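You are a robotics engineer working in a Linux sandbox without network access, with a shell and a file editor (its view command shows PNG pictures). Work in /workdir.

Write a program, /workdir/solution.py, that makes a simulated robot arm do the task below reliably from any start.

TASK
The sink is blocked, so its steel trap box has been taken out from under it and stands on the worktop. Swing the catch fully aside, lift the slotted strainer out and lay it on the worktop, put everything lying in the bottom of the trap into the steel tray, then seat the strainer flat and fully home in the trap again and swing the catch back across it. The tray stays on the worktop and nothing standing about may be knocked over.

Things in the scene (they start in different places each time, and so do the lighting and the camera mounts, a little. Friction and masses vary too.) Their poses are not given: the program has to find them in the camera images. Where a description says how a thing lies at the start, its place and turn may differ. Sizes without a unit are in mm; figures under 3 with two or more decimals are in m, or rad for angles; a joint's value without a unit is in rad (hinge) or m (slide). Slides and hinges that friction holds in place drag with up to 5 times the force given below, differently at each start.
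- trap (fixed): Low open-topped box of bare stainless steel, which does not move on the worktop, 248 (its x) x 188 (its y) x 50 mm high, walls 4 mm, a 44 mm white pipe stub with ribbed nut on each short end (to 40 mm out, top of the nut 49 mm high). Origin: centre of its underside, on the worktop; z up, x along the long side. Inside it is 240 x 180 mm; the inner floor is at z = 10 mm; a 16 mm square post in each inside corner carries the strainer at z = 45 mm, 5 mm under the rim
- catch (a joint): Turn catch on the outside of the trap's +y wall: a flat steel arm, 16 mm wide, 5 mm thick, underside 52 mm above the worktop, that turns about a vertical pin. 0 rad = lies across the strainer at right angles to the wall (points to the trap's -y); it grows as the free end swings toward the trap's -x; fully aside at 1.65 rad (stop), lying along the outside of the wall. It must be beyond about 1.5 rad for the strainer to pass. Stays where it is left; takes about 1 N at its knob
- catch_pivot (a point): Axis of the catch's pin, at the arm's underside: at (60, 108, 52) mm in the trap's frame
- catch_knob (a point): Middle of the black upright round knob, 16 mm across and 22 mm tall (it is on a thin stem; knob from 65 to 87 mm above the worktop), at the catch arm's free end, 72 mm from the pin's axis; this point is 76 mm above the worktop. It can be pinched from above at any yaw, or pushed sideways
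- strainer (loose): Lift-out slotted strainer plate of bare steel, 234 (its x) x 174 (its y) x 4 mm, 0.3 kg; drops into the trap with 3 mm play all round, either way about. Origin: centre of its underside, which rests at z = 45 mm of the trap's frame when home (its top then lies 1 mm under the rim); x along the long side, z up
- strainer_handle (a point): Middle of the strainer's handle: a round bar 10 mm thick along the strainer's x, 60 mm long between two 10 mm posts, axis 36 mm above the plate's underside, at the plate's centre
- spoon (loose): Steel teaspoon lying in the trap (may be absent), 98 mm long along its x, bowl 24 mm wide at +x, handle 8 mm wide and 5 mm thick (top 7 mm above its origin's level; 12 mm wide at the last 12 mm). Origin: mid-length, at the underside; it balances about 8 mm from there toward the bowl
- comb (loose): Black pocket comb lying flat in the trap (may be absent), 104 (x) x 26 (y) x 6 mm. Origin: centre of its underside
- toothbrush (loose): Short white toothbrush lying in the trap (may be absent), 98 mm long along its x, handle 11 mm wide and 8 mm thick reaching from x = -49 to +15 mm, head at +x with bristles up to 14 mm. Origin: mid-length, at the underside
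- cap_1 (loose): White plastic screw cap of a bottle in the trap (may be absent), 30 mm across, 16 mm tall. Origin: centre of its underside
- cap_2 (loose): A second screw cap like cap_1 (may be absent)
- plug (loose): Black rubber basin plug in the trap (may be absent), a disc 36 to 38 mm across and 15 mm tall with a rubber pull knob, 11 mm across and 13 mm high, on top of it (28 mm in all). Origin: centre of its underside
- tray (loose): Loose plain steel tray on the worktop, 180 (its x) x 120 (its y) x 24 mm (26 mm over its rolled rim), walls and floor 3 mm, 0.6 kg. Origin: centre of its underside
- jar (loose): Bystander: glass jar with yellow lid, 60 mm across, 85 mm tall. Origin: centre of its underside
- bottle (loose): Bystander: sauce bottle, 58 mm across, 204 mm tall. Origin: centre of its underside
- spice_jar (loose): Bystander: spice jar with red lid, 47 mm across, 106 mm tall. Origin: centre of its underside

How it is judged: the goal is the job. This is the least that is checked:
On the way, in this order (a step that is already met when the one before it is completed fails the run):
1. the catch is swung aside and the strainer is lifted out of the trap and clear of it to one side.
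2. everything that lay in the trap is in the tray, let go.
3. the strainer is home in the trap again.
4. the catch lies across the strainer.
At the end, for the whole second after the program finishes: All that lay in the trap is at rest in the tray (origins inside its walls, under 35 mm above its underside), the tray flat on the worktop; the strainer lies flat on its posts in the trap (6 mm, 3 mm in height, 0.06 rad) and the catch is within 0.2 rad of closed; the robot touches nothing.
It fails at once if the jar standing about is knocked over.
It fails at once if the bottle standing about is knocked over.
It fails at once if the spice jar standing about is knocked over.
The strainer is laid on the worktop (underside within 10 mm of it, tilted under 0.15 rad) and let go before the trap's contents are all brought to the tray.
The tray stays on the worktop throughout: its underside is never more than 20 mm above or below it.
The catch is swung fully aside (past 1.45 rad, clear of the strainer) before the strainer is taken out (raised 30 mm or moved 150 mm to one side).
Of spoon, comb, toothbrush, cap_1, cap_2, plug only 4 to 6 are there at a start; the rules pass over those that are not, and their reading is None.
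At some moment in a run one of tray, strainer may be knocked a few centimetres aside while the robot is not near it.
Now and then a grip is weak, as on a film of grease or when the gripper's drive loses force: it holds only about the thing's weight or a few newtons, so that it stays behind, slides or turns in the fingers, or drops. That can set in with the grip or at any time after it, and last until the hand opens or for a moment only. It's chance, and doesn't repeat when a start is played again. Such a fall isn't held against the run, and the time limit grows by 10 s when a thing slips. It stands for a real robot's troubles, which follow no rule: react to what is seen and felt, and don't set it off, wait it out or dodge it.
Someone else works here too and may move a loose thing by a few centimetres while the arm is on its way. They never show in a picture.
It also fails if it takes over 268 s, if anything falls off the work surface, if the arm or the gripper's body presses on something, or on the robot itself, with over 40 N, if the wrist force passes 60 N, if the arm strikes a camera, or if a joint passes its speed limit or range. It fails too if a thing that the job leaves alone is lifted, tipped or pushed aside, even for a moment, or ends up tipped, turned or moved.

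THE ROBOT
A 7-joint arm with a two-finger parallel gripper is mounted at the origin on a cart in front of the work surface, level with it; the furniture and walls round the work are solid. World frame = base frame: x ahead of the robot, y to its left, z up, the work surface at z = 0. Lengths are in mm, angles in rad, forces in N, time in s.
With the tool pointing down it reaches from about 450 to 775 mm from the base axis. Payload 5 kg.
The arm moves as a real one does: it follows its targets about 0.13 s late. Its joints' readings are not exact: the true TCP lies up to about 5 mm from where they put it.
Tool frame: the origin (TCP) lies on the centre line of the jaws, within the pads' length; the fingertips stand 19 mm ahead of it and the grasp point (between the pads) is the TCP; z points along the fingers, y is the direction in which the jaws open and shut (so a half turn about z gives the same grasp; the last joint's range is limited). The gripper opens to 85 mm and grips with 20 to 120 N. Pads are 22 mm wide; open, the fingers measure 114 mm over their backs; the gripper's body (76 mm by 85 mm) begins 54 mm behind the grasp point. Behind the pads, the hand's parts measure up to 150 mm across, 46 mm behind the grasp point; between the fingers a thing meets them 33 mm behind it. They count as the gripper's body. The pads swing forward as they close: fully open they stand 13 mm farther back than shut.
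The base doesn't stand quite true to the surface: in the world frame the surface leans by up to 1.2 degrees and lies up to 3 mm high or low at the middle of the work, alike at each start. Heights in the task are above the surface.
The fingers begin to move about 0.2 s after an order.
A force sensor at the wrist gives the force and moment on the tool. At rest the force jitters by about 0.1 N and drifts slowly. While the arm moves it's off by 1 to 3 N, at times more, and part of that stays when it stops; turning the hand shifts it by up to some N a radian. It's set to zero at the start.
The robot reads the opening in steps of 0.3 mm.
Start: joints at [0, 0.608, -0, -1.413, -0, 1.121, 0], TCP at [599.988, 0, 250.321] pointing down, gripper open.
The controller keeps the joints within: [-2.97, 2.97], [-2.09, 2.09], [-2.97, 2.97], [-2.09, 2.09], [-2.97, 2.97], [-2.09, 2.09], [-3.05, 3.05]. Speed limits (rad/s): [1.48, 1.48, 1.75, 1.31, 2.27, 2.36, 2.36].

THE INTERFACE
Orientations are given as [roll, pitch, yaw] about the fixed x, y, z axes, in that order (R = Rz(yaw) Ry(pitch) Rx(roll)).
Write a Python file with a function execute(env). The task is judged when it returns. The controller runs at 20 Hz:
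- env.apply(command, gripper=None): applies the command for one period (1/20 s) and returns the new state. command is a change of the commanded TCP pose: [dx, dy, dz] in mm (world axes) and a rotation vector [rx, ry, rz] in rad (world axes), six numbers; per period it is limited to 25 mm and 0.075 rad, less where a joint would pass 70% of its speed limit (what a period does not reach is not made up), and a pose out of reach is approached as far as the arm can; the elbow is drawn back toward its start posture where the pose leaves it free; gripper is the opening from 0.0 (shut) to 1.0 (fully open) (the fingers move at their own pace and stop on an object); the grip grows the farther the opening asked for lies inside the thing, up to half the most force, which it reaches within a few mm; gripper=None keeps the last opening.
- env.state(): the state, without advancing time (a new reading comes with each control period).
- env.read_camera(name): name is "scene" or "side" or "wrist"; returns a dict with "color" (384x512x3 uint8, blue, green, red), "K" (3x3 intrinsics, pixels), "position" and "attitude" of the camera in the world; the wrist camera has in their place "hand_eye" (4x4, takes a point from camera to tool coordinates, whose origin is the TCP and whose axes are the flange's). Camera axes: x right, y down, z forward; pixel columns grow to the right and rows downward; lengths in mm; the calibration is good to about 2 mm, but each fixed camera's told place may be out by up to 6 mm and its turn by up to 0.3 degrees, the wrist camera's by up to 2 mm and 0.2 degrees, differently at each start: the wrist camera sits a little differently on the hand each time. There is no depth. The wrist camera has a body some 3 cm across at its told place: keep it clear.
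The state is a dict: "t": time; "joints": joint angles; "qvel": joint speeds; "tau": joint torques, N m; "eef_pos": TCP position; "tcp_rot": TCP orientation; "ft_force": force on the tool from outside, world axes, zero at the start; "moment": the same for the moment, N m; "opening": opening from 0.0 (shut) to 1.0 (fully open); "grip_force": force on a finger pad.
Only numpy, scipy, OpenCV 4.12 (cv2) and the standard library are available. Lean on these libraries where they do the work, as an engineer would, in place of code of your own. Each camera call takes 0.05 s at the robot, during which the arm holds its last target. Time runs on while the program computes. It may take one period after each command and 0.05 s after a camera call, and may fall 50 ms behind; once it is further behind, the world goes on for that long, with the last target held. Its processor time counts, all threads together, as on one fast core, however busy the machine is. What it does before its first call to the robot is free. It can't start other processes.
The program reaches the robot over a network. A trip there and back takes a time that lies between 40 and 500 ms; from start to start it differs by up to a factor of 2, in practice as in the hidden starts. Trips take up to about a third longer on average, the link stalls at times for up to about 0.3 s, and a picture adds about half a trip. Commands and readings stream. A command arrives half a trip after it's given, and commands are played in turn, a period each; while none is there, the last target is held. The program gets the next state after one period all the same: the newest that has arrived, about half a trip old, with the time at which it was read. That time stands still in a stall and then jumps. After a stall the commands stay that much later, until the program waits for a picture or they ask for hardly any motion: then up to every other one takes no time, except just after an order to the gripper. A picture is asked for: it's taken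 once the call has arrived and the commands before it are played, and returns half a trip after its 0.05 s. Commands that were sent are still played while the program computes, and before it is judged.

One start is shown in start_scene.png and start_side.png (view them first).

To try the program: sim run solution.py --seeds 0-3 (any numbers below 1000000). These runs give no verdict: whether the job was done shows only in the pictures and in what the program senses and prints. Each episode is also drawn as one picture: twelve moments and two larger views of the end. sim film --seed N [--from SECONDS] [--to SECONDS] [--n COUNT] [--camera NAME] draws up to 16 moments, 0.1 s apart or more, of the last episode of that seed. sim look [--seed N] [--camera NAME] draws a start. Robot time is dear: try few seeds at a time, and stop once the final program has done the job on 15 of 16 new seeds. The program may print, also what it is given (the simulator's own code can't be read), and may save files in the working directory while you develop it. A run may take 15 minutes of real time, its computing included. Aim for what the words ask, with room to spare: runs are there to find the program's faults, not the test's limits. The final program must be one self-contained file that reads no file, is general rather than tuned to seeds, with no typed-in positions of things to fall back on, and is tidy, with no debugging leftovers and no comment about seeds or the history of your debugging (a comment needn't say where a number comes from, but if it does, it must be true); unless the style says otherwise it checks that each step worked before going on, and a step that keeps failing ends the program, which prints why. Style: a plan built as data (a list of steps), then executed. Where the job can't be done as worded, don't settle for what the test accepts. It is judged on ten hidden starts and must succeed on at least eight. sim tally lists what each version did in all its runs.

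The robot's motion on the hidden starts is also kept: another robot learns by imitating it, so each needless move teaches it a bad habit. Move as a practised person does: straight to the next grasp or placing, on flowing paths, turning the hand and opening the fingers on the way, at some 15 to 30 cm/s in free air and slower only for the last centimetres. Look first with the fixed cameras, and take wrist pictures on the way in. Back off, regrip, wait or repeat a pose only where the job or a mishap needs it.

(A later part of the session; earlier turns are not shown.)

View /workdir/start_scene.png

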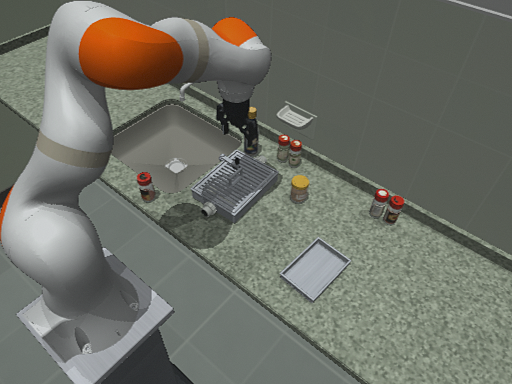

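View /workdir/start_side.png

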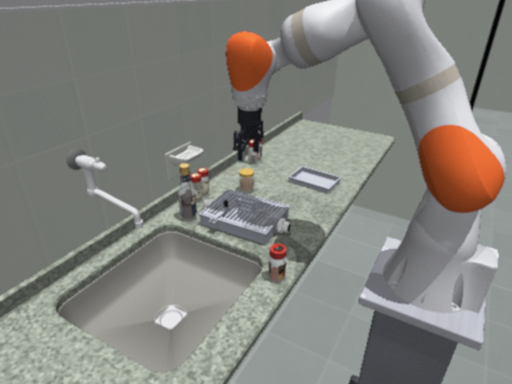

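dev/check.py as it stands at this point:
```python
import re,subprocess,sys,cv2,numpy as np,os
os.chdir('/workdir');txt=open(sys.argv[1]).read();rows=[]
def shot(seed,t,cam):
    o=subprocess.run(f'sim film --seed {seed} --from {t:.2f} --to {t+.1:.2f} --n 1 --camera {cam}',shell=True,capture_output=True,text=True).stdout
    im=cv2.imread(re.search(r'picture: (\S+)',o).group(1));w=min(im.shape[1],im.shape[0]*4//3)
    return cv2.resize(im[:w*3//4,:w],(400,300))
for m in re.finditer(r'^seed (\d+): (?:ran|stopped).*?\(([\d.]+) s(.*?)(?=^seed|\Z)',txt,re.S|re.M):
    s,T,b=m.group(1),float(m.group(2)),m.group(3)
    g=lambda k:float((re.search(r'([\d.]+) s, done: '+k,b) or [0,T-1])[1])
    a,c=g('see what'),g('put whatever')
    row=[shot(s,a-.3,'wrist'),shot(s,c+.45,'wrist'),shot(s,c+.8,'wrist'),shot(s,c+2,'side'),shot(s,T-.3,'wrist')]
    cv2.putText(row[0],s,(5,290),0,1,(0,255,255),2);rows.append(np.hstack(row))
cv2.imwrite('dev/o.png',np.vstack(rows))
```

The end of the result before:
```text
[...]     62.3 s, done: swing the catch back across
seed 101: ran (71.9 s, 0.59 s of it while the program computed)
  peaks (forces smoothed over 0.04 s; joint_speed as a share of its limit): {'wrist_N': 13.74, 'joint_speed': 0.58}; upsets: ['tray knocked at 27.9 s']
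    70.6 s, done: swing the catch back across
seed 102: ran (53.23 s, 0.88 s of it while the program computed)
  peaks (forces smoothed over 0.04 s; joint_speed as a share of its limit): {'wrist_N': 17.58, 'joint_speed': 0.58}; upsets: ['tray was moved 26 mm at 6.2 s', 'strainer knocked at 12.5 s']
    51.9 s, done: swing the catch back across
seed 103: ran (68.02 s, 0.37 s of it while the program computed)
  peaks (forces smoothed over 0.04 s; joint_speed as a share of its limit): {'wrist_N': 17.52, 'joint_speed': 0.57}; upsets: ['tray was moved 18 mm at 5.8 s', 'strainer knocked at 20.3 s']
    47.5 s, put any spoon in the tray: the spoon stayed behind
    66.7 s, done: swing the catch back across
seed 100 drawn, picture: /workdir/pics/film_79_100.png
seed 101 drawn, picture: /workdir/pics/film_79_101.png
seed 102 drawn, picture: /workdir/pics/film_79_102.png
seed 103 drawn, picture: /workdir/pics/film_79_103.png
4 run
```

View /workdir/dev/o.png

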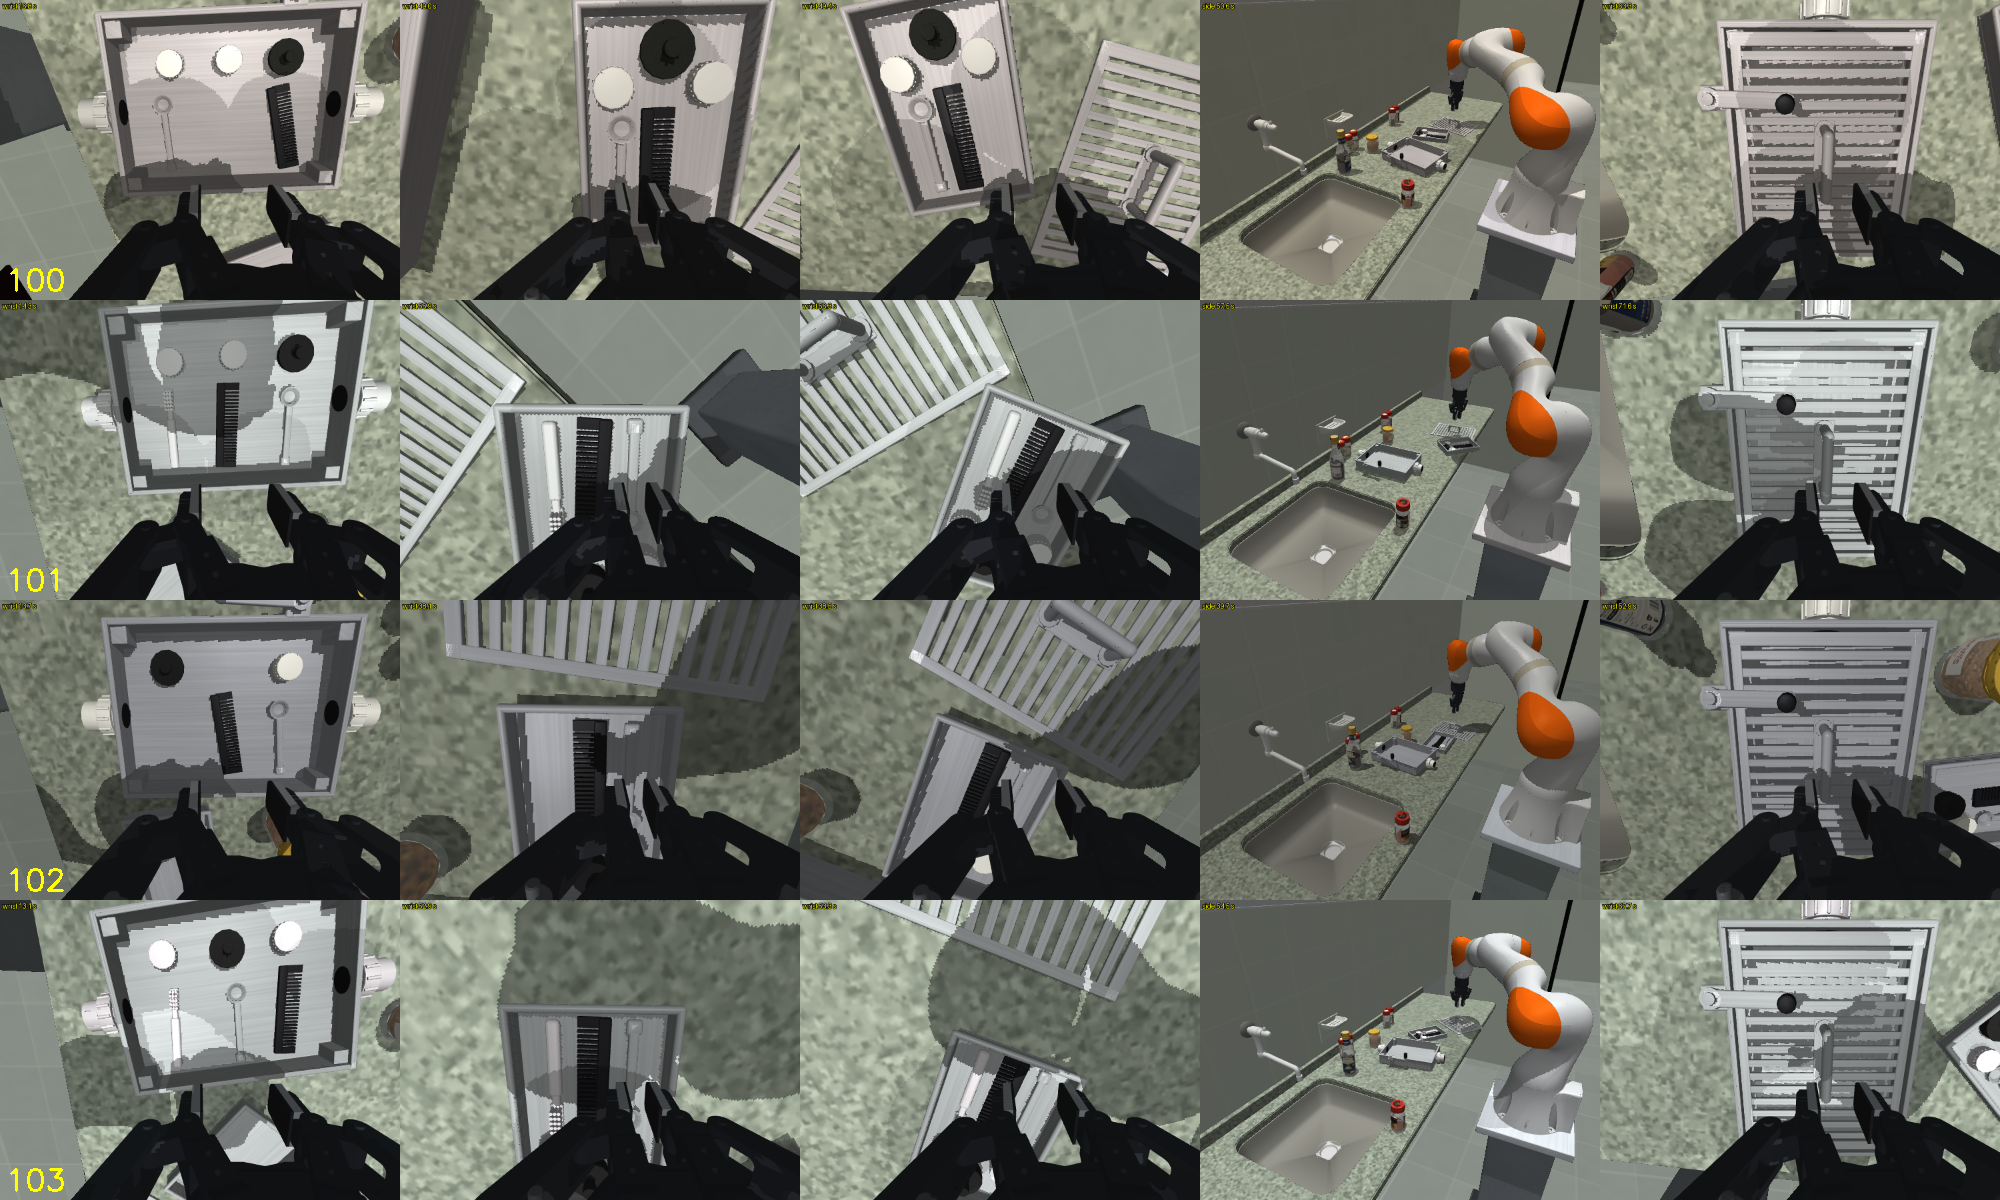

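```bash
cd /workdir && python3 - <<'E'
s=open('dev/check.py').read()
s=s.replace("    return cv2.resize(im[:w*3//4,:w],(400,300))","    im=im[:w*3//4,:w];h=len(im)\n    if cam=='scene': im=im[int(.38*h):int(.90*h),int(.33*w):int(.85*w)]\n    return cv2.resize(im,(400,300),interpolation=cv2.INTER_CUBIC)")
s=s.replace("row=[shot(s,a-.3,'wrist'),shot(s,c+.45,'wrist'),shot(s,c+.8,'wrist'),shot(s,c+2,'side'),shot(s,T-.3,'wrist')]","row=[shot(s,a-.3,'wrist'),shot(s,c-2.2,'wrist'),shot(s,c+.55,'wrist'),shot(s,T-.3,'scene'),shot(s,T-.3,'wrist')]")
open('dev/check.py','w').write(s)
E
python3 dev/check.py dev/v1.txt; cp dev/o.png dev/o2.png; sim run solution.py --seeds 104-107 > dev/v2.txt 2>&1; grep -vE "done: (put|find|see|swing the catch as|lay|seat)|printed|drawn" dev/v2.txt; python3 dev/check.py dev/v2.txt
```

View /workdir/dev/o2.png

View /workdir/dev/o.png

```text
seed 104: ran (68.41 s, 1.43 s of it while the program computed)
  peaks (forces smoothed over 0.04 s; joint_speed as a share of its limit): {'wrist_N': 39.74, 'joint_speed': 0.57}; upsets: ['tray knocked at 26.5 s']
    49.1 s, seat the strainer in the trap: the strainer did not come along in the fingers
    50.2 s, seat the strainer in the trap: the strainer did not come along in the fingers
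    67.1 s, done: swing the catch back across
seed 105: ran (53.72 s, 0.82 s of it while the program computed)
  peaks (forces smoothed over 0.04 s; joint_speed as a share of its limit): {'wrist_N': 18.85, 'joint_speed': 0.57}; upsets: ['tray was moved 29 mm at 7.7 s', 'tray knocked at 28.3 s']
    29.9 s, put any comb in the tray: the tray is not where it was
    52.4 s, done: swing the catch back across
seed 106: ran (76.96 s, 0.63 s of it while the program computed)
  peaks (forces smoothed over 0.04 s; joint_speed as a share of its limit): {'wrist_N': 18.97, 'joint_speed': 0.57}; upsets: ['tray knocked at 39.2 s']
    7.9 s, lay the strainer on the worktop: the strainer did not come along in the fingers
    47.8 s, put any toothbrush in the tray: the toothbrush stayed behind
    75.6 s, done: swing the catch back across
seed 107: ran (67.74 s, 0.97 s of it while the program computed)
  peaks (forces smoothed over 0.04 s; joint_speed as a share of its limit): {'wrist_N': 15.41, 'joint_speed': 0.57}; upsets: ['tray knocked at 47.0 s']
    66.4 s, done: swing the catch back across
4 run
```

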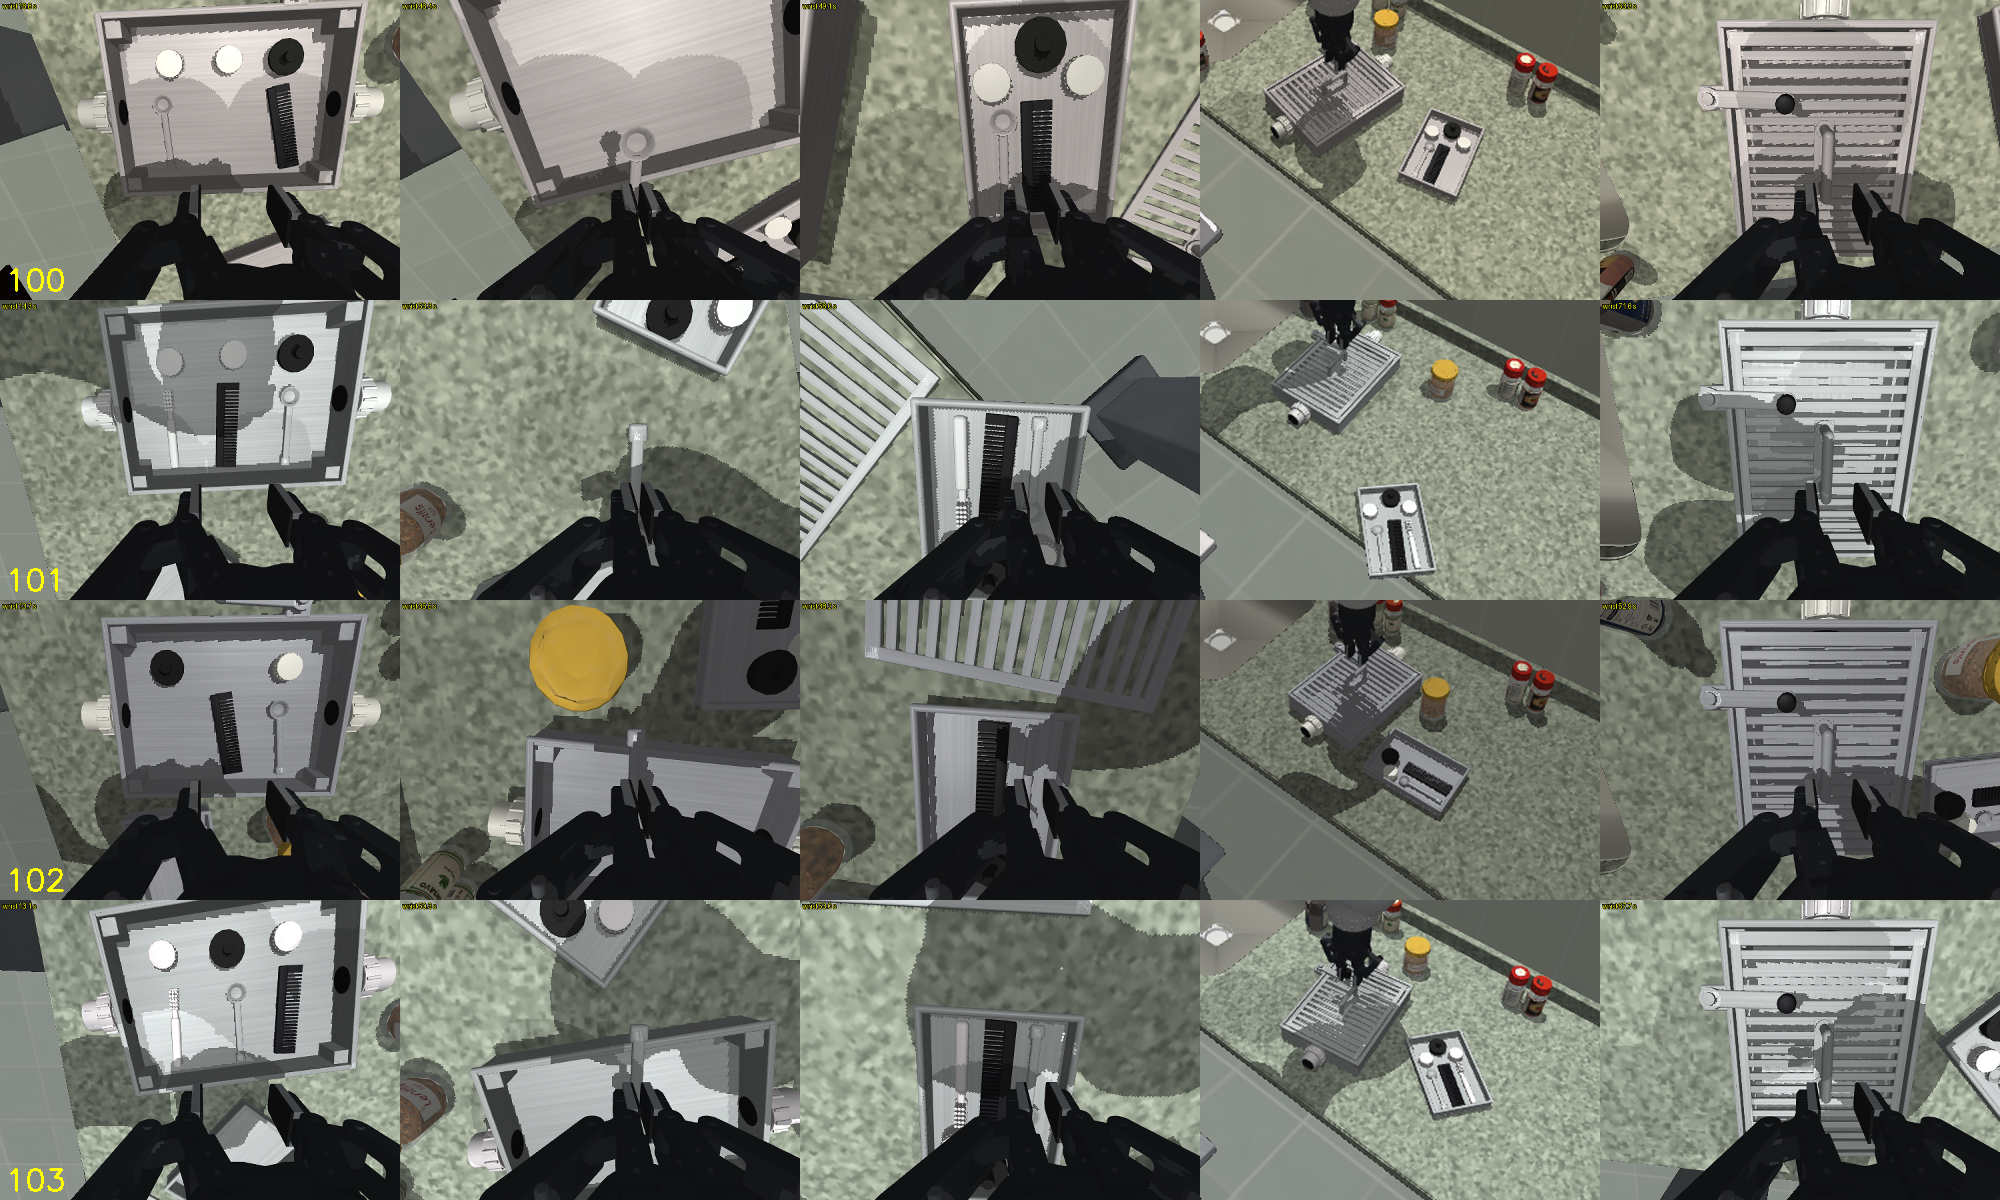

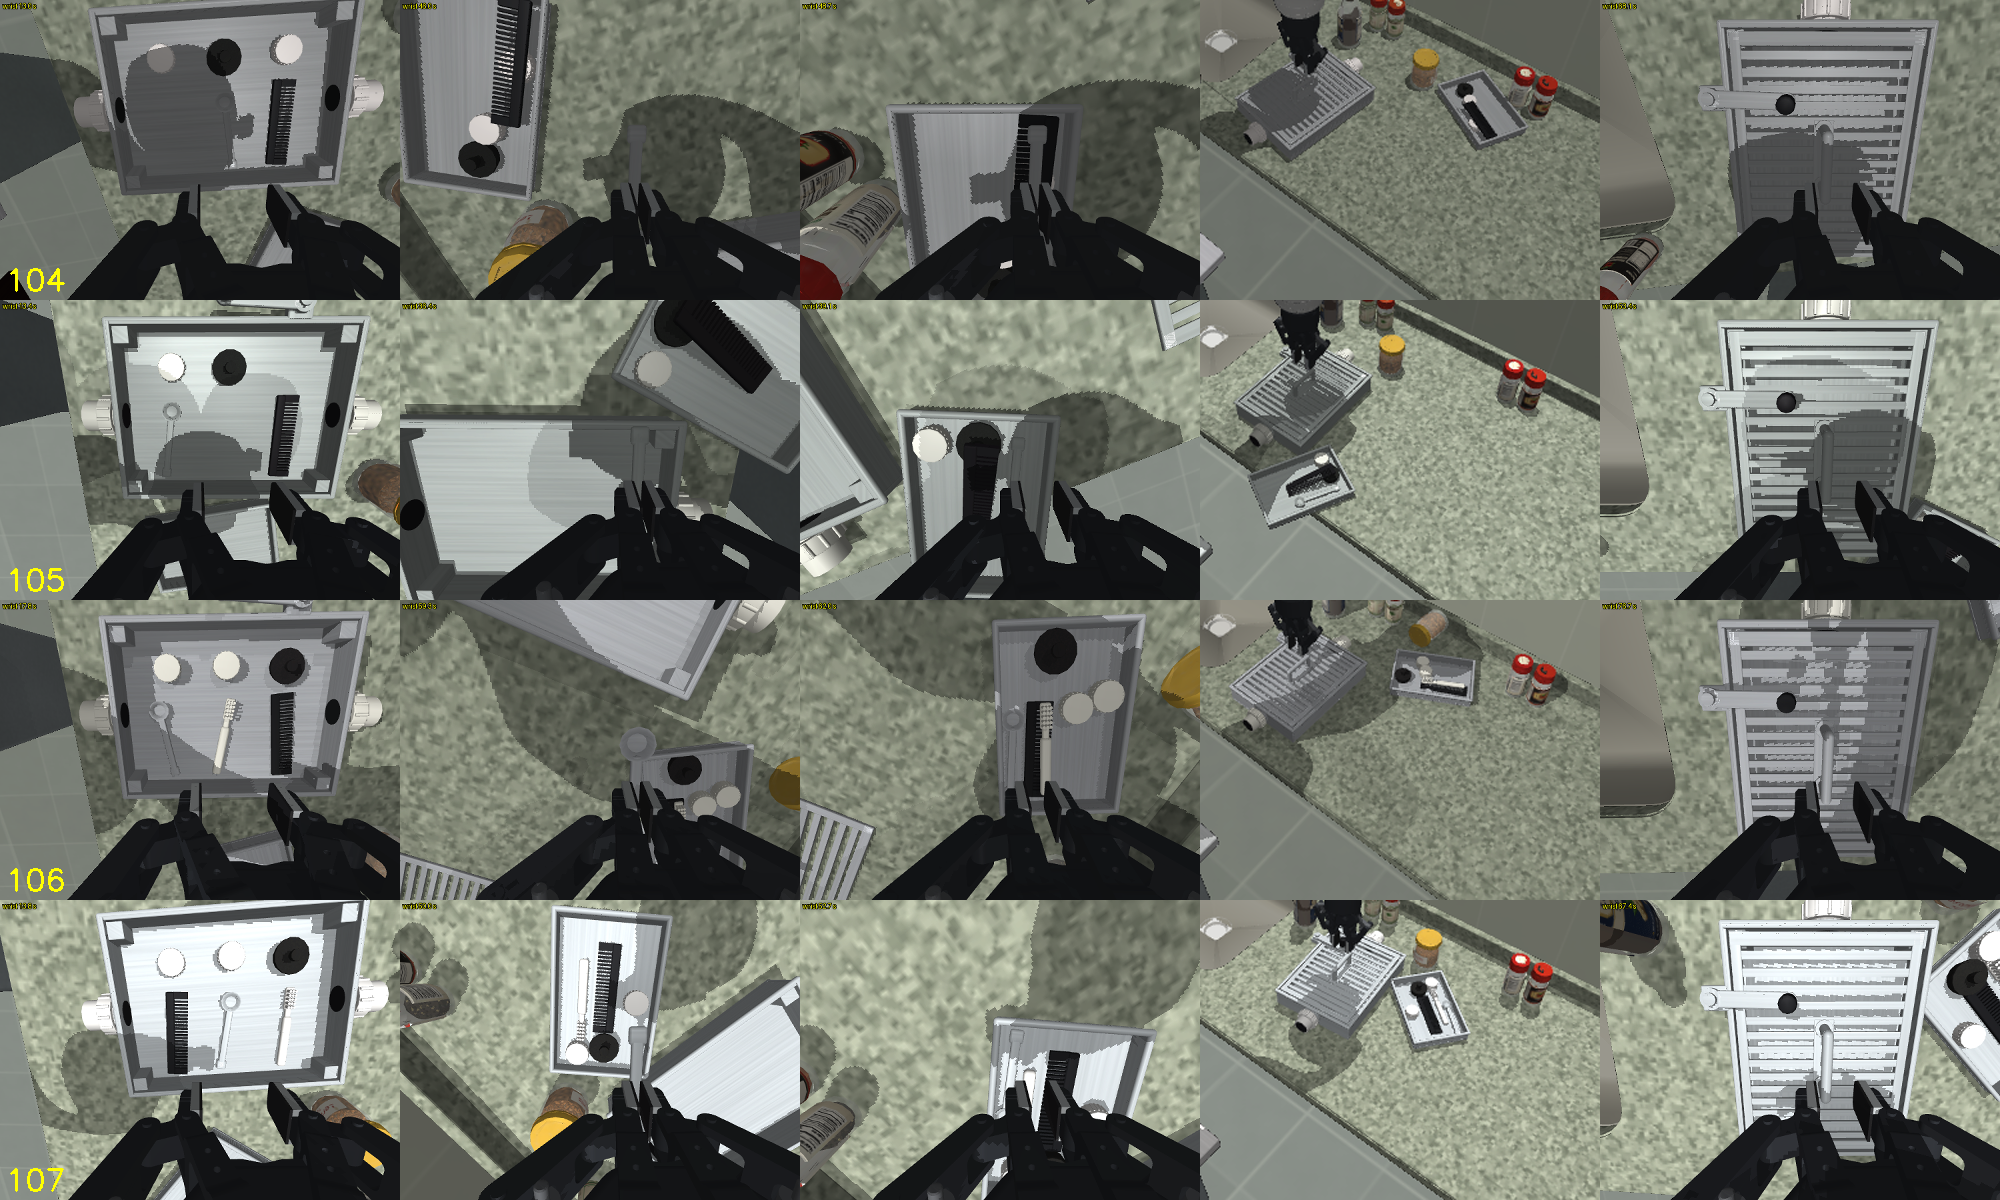

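```bash
cd /workdir && sim film --seed 106 --from 38.9 --to 40.4 --n 16 --camera scene; sim film --seed 104 --from 47.2 --to 54.7 --n 16 --camera wrist; sim film --seed 107 --from 46.8 --to 48.3 --n 8 --camera scene; sim film --seed 104 --from 26.3 --to 46 --n 16 --camera wrist
```

```text
picture: /workdir/pics/part_71_106.png
picture: /workdir/pics/part_72_104.png
picture: /workdir/pics/part_73_107.png
picture: /workdir/pics/part_74_104.png
```

View /workdir/pics/part_71_106.png

View /workdir/pics/part_72_104.png

View /workdir/pics/part_73_107.png

View /workdir/pics/part_74_104.png

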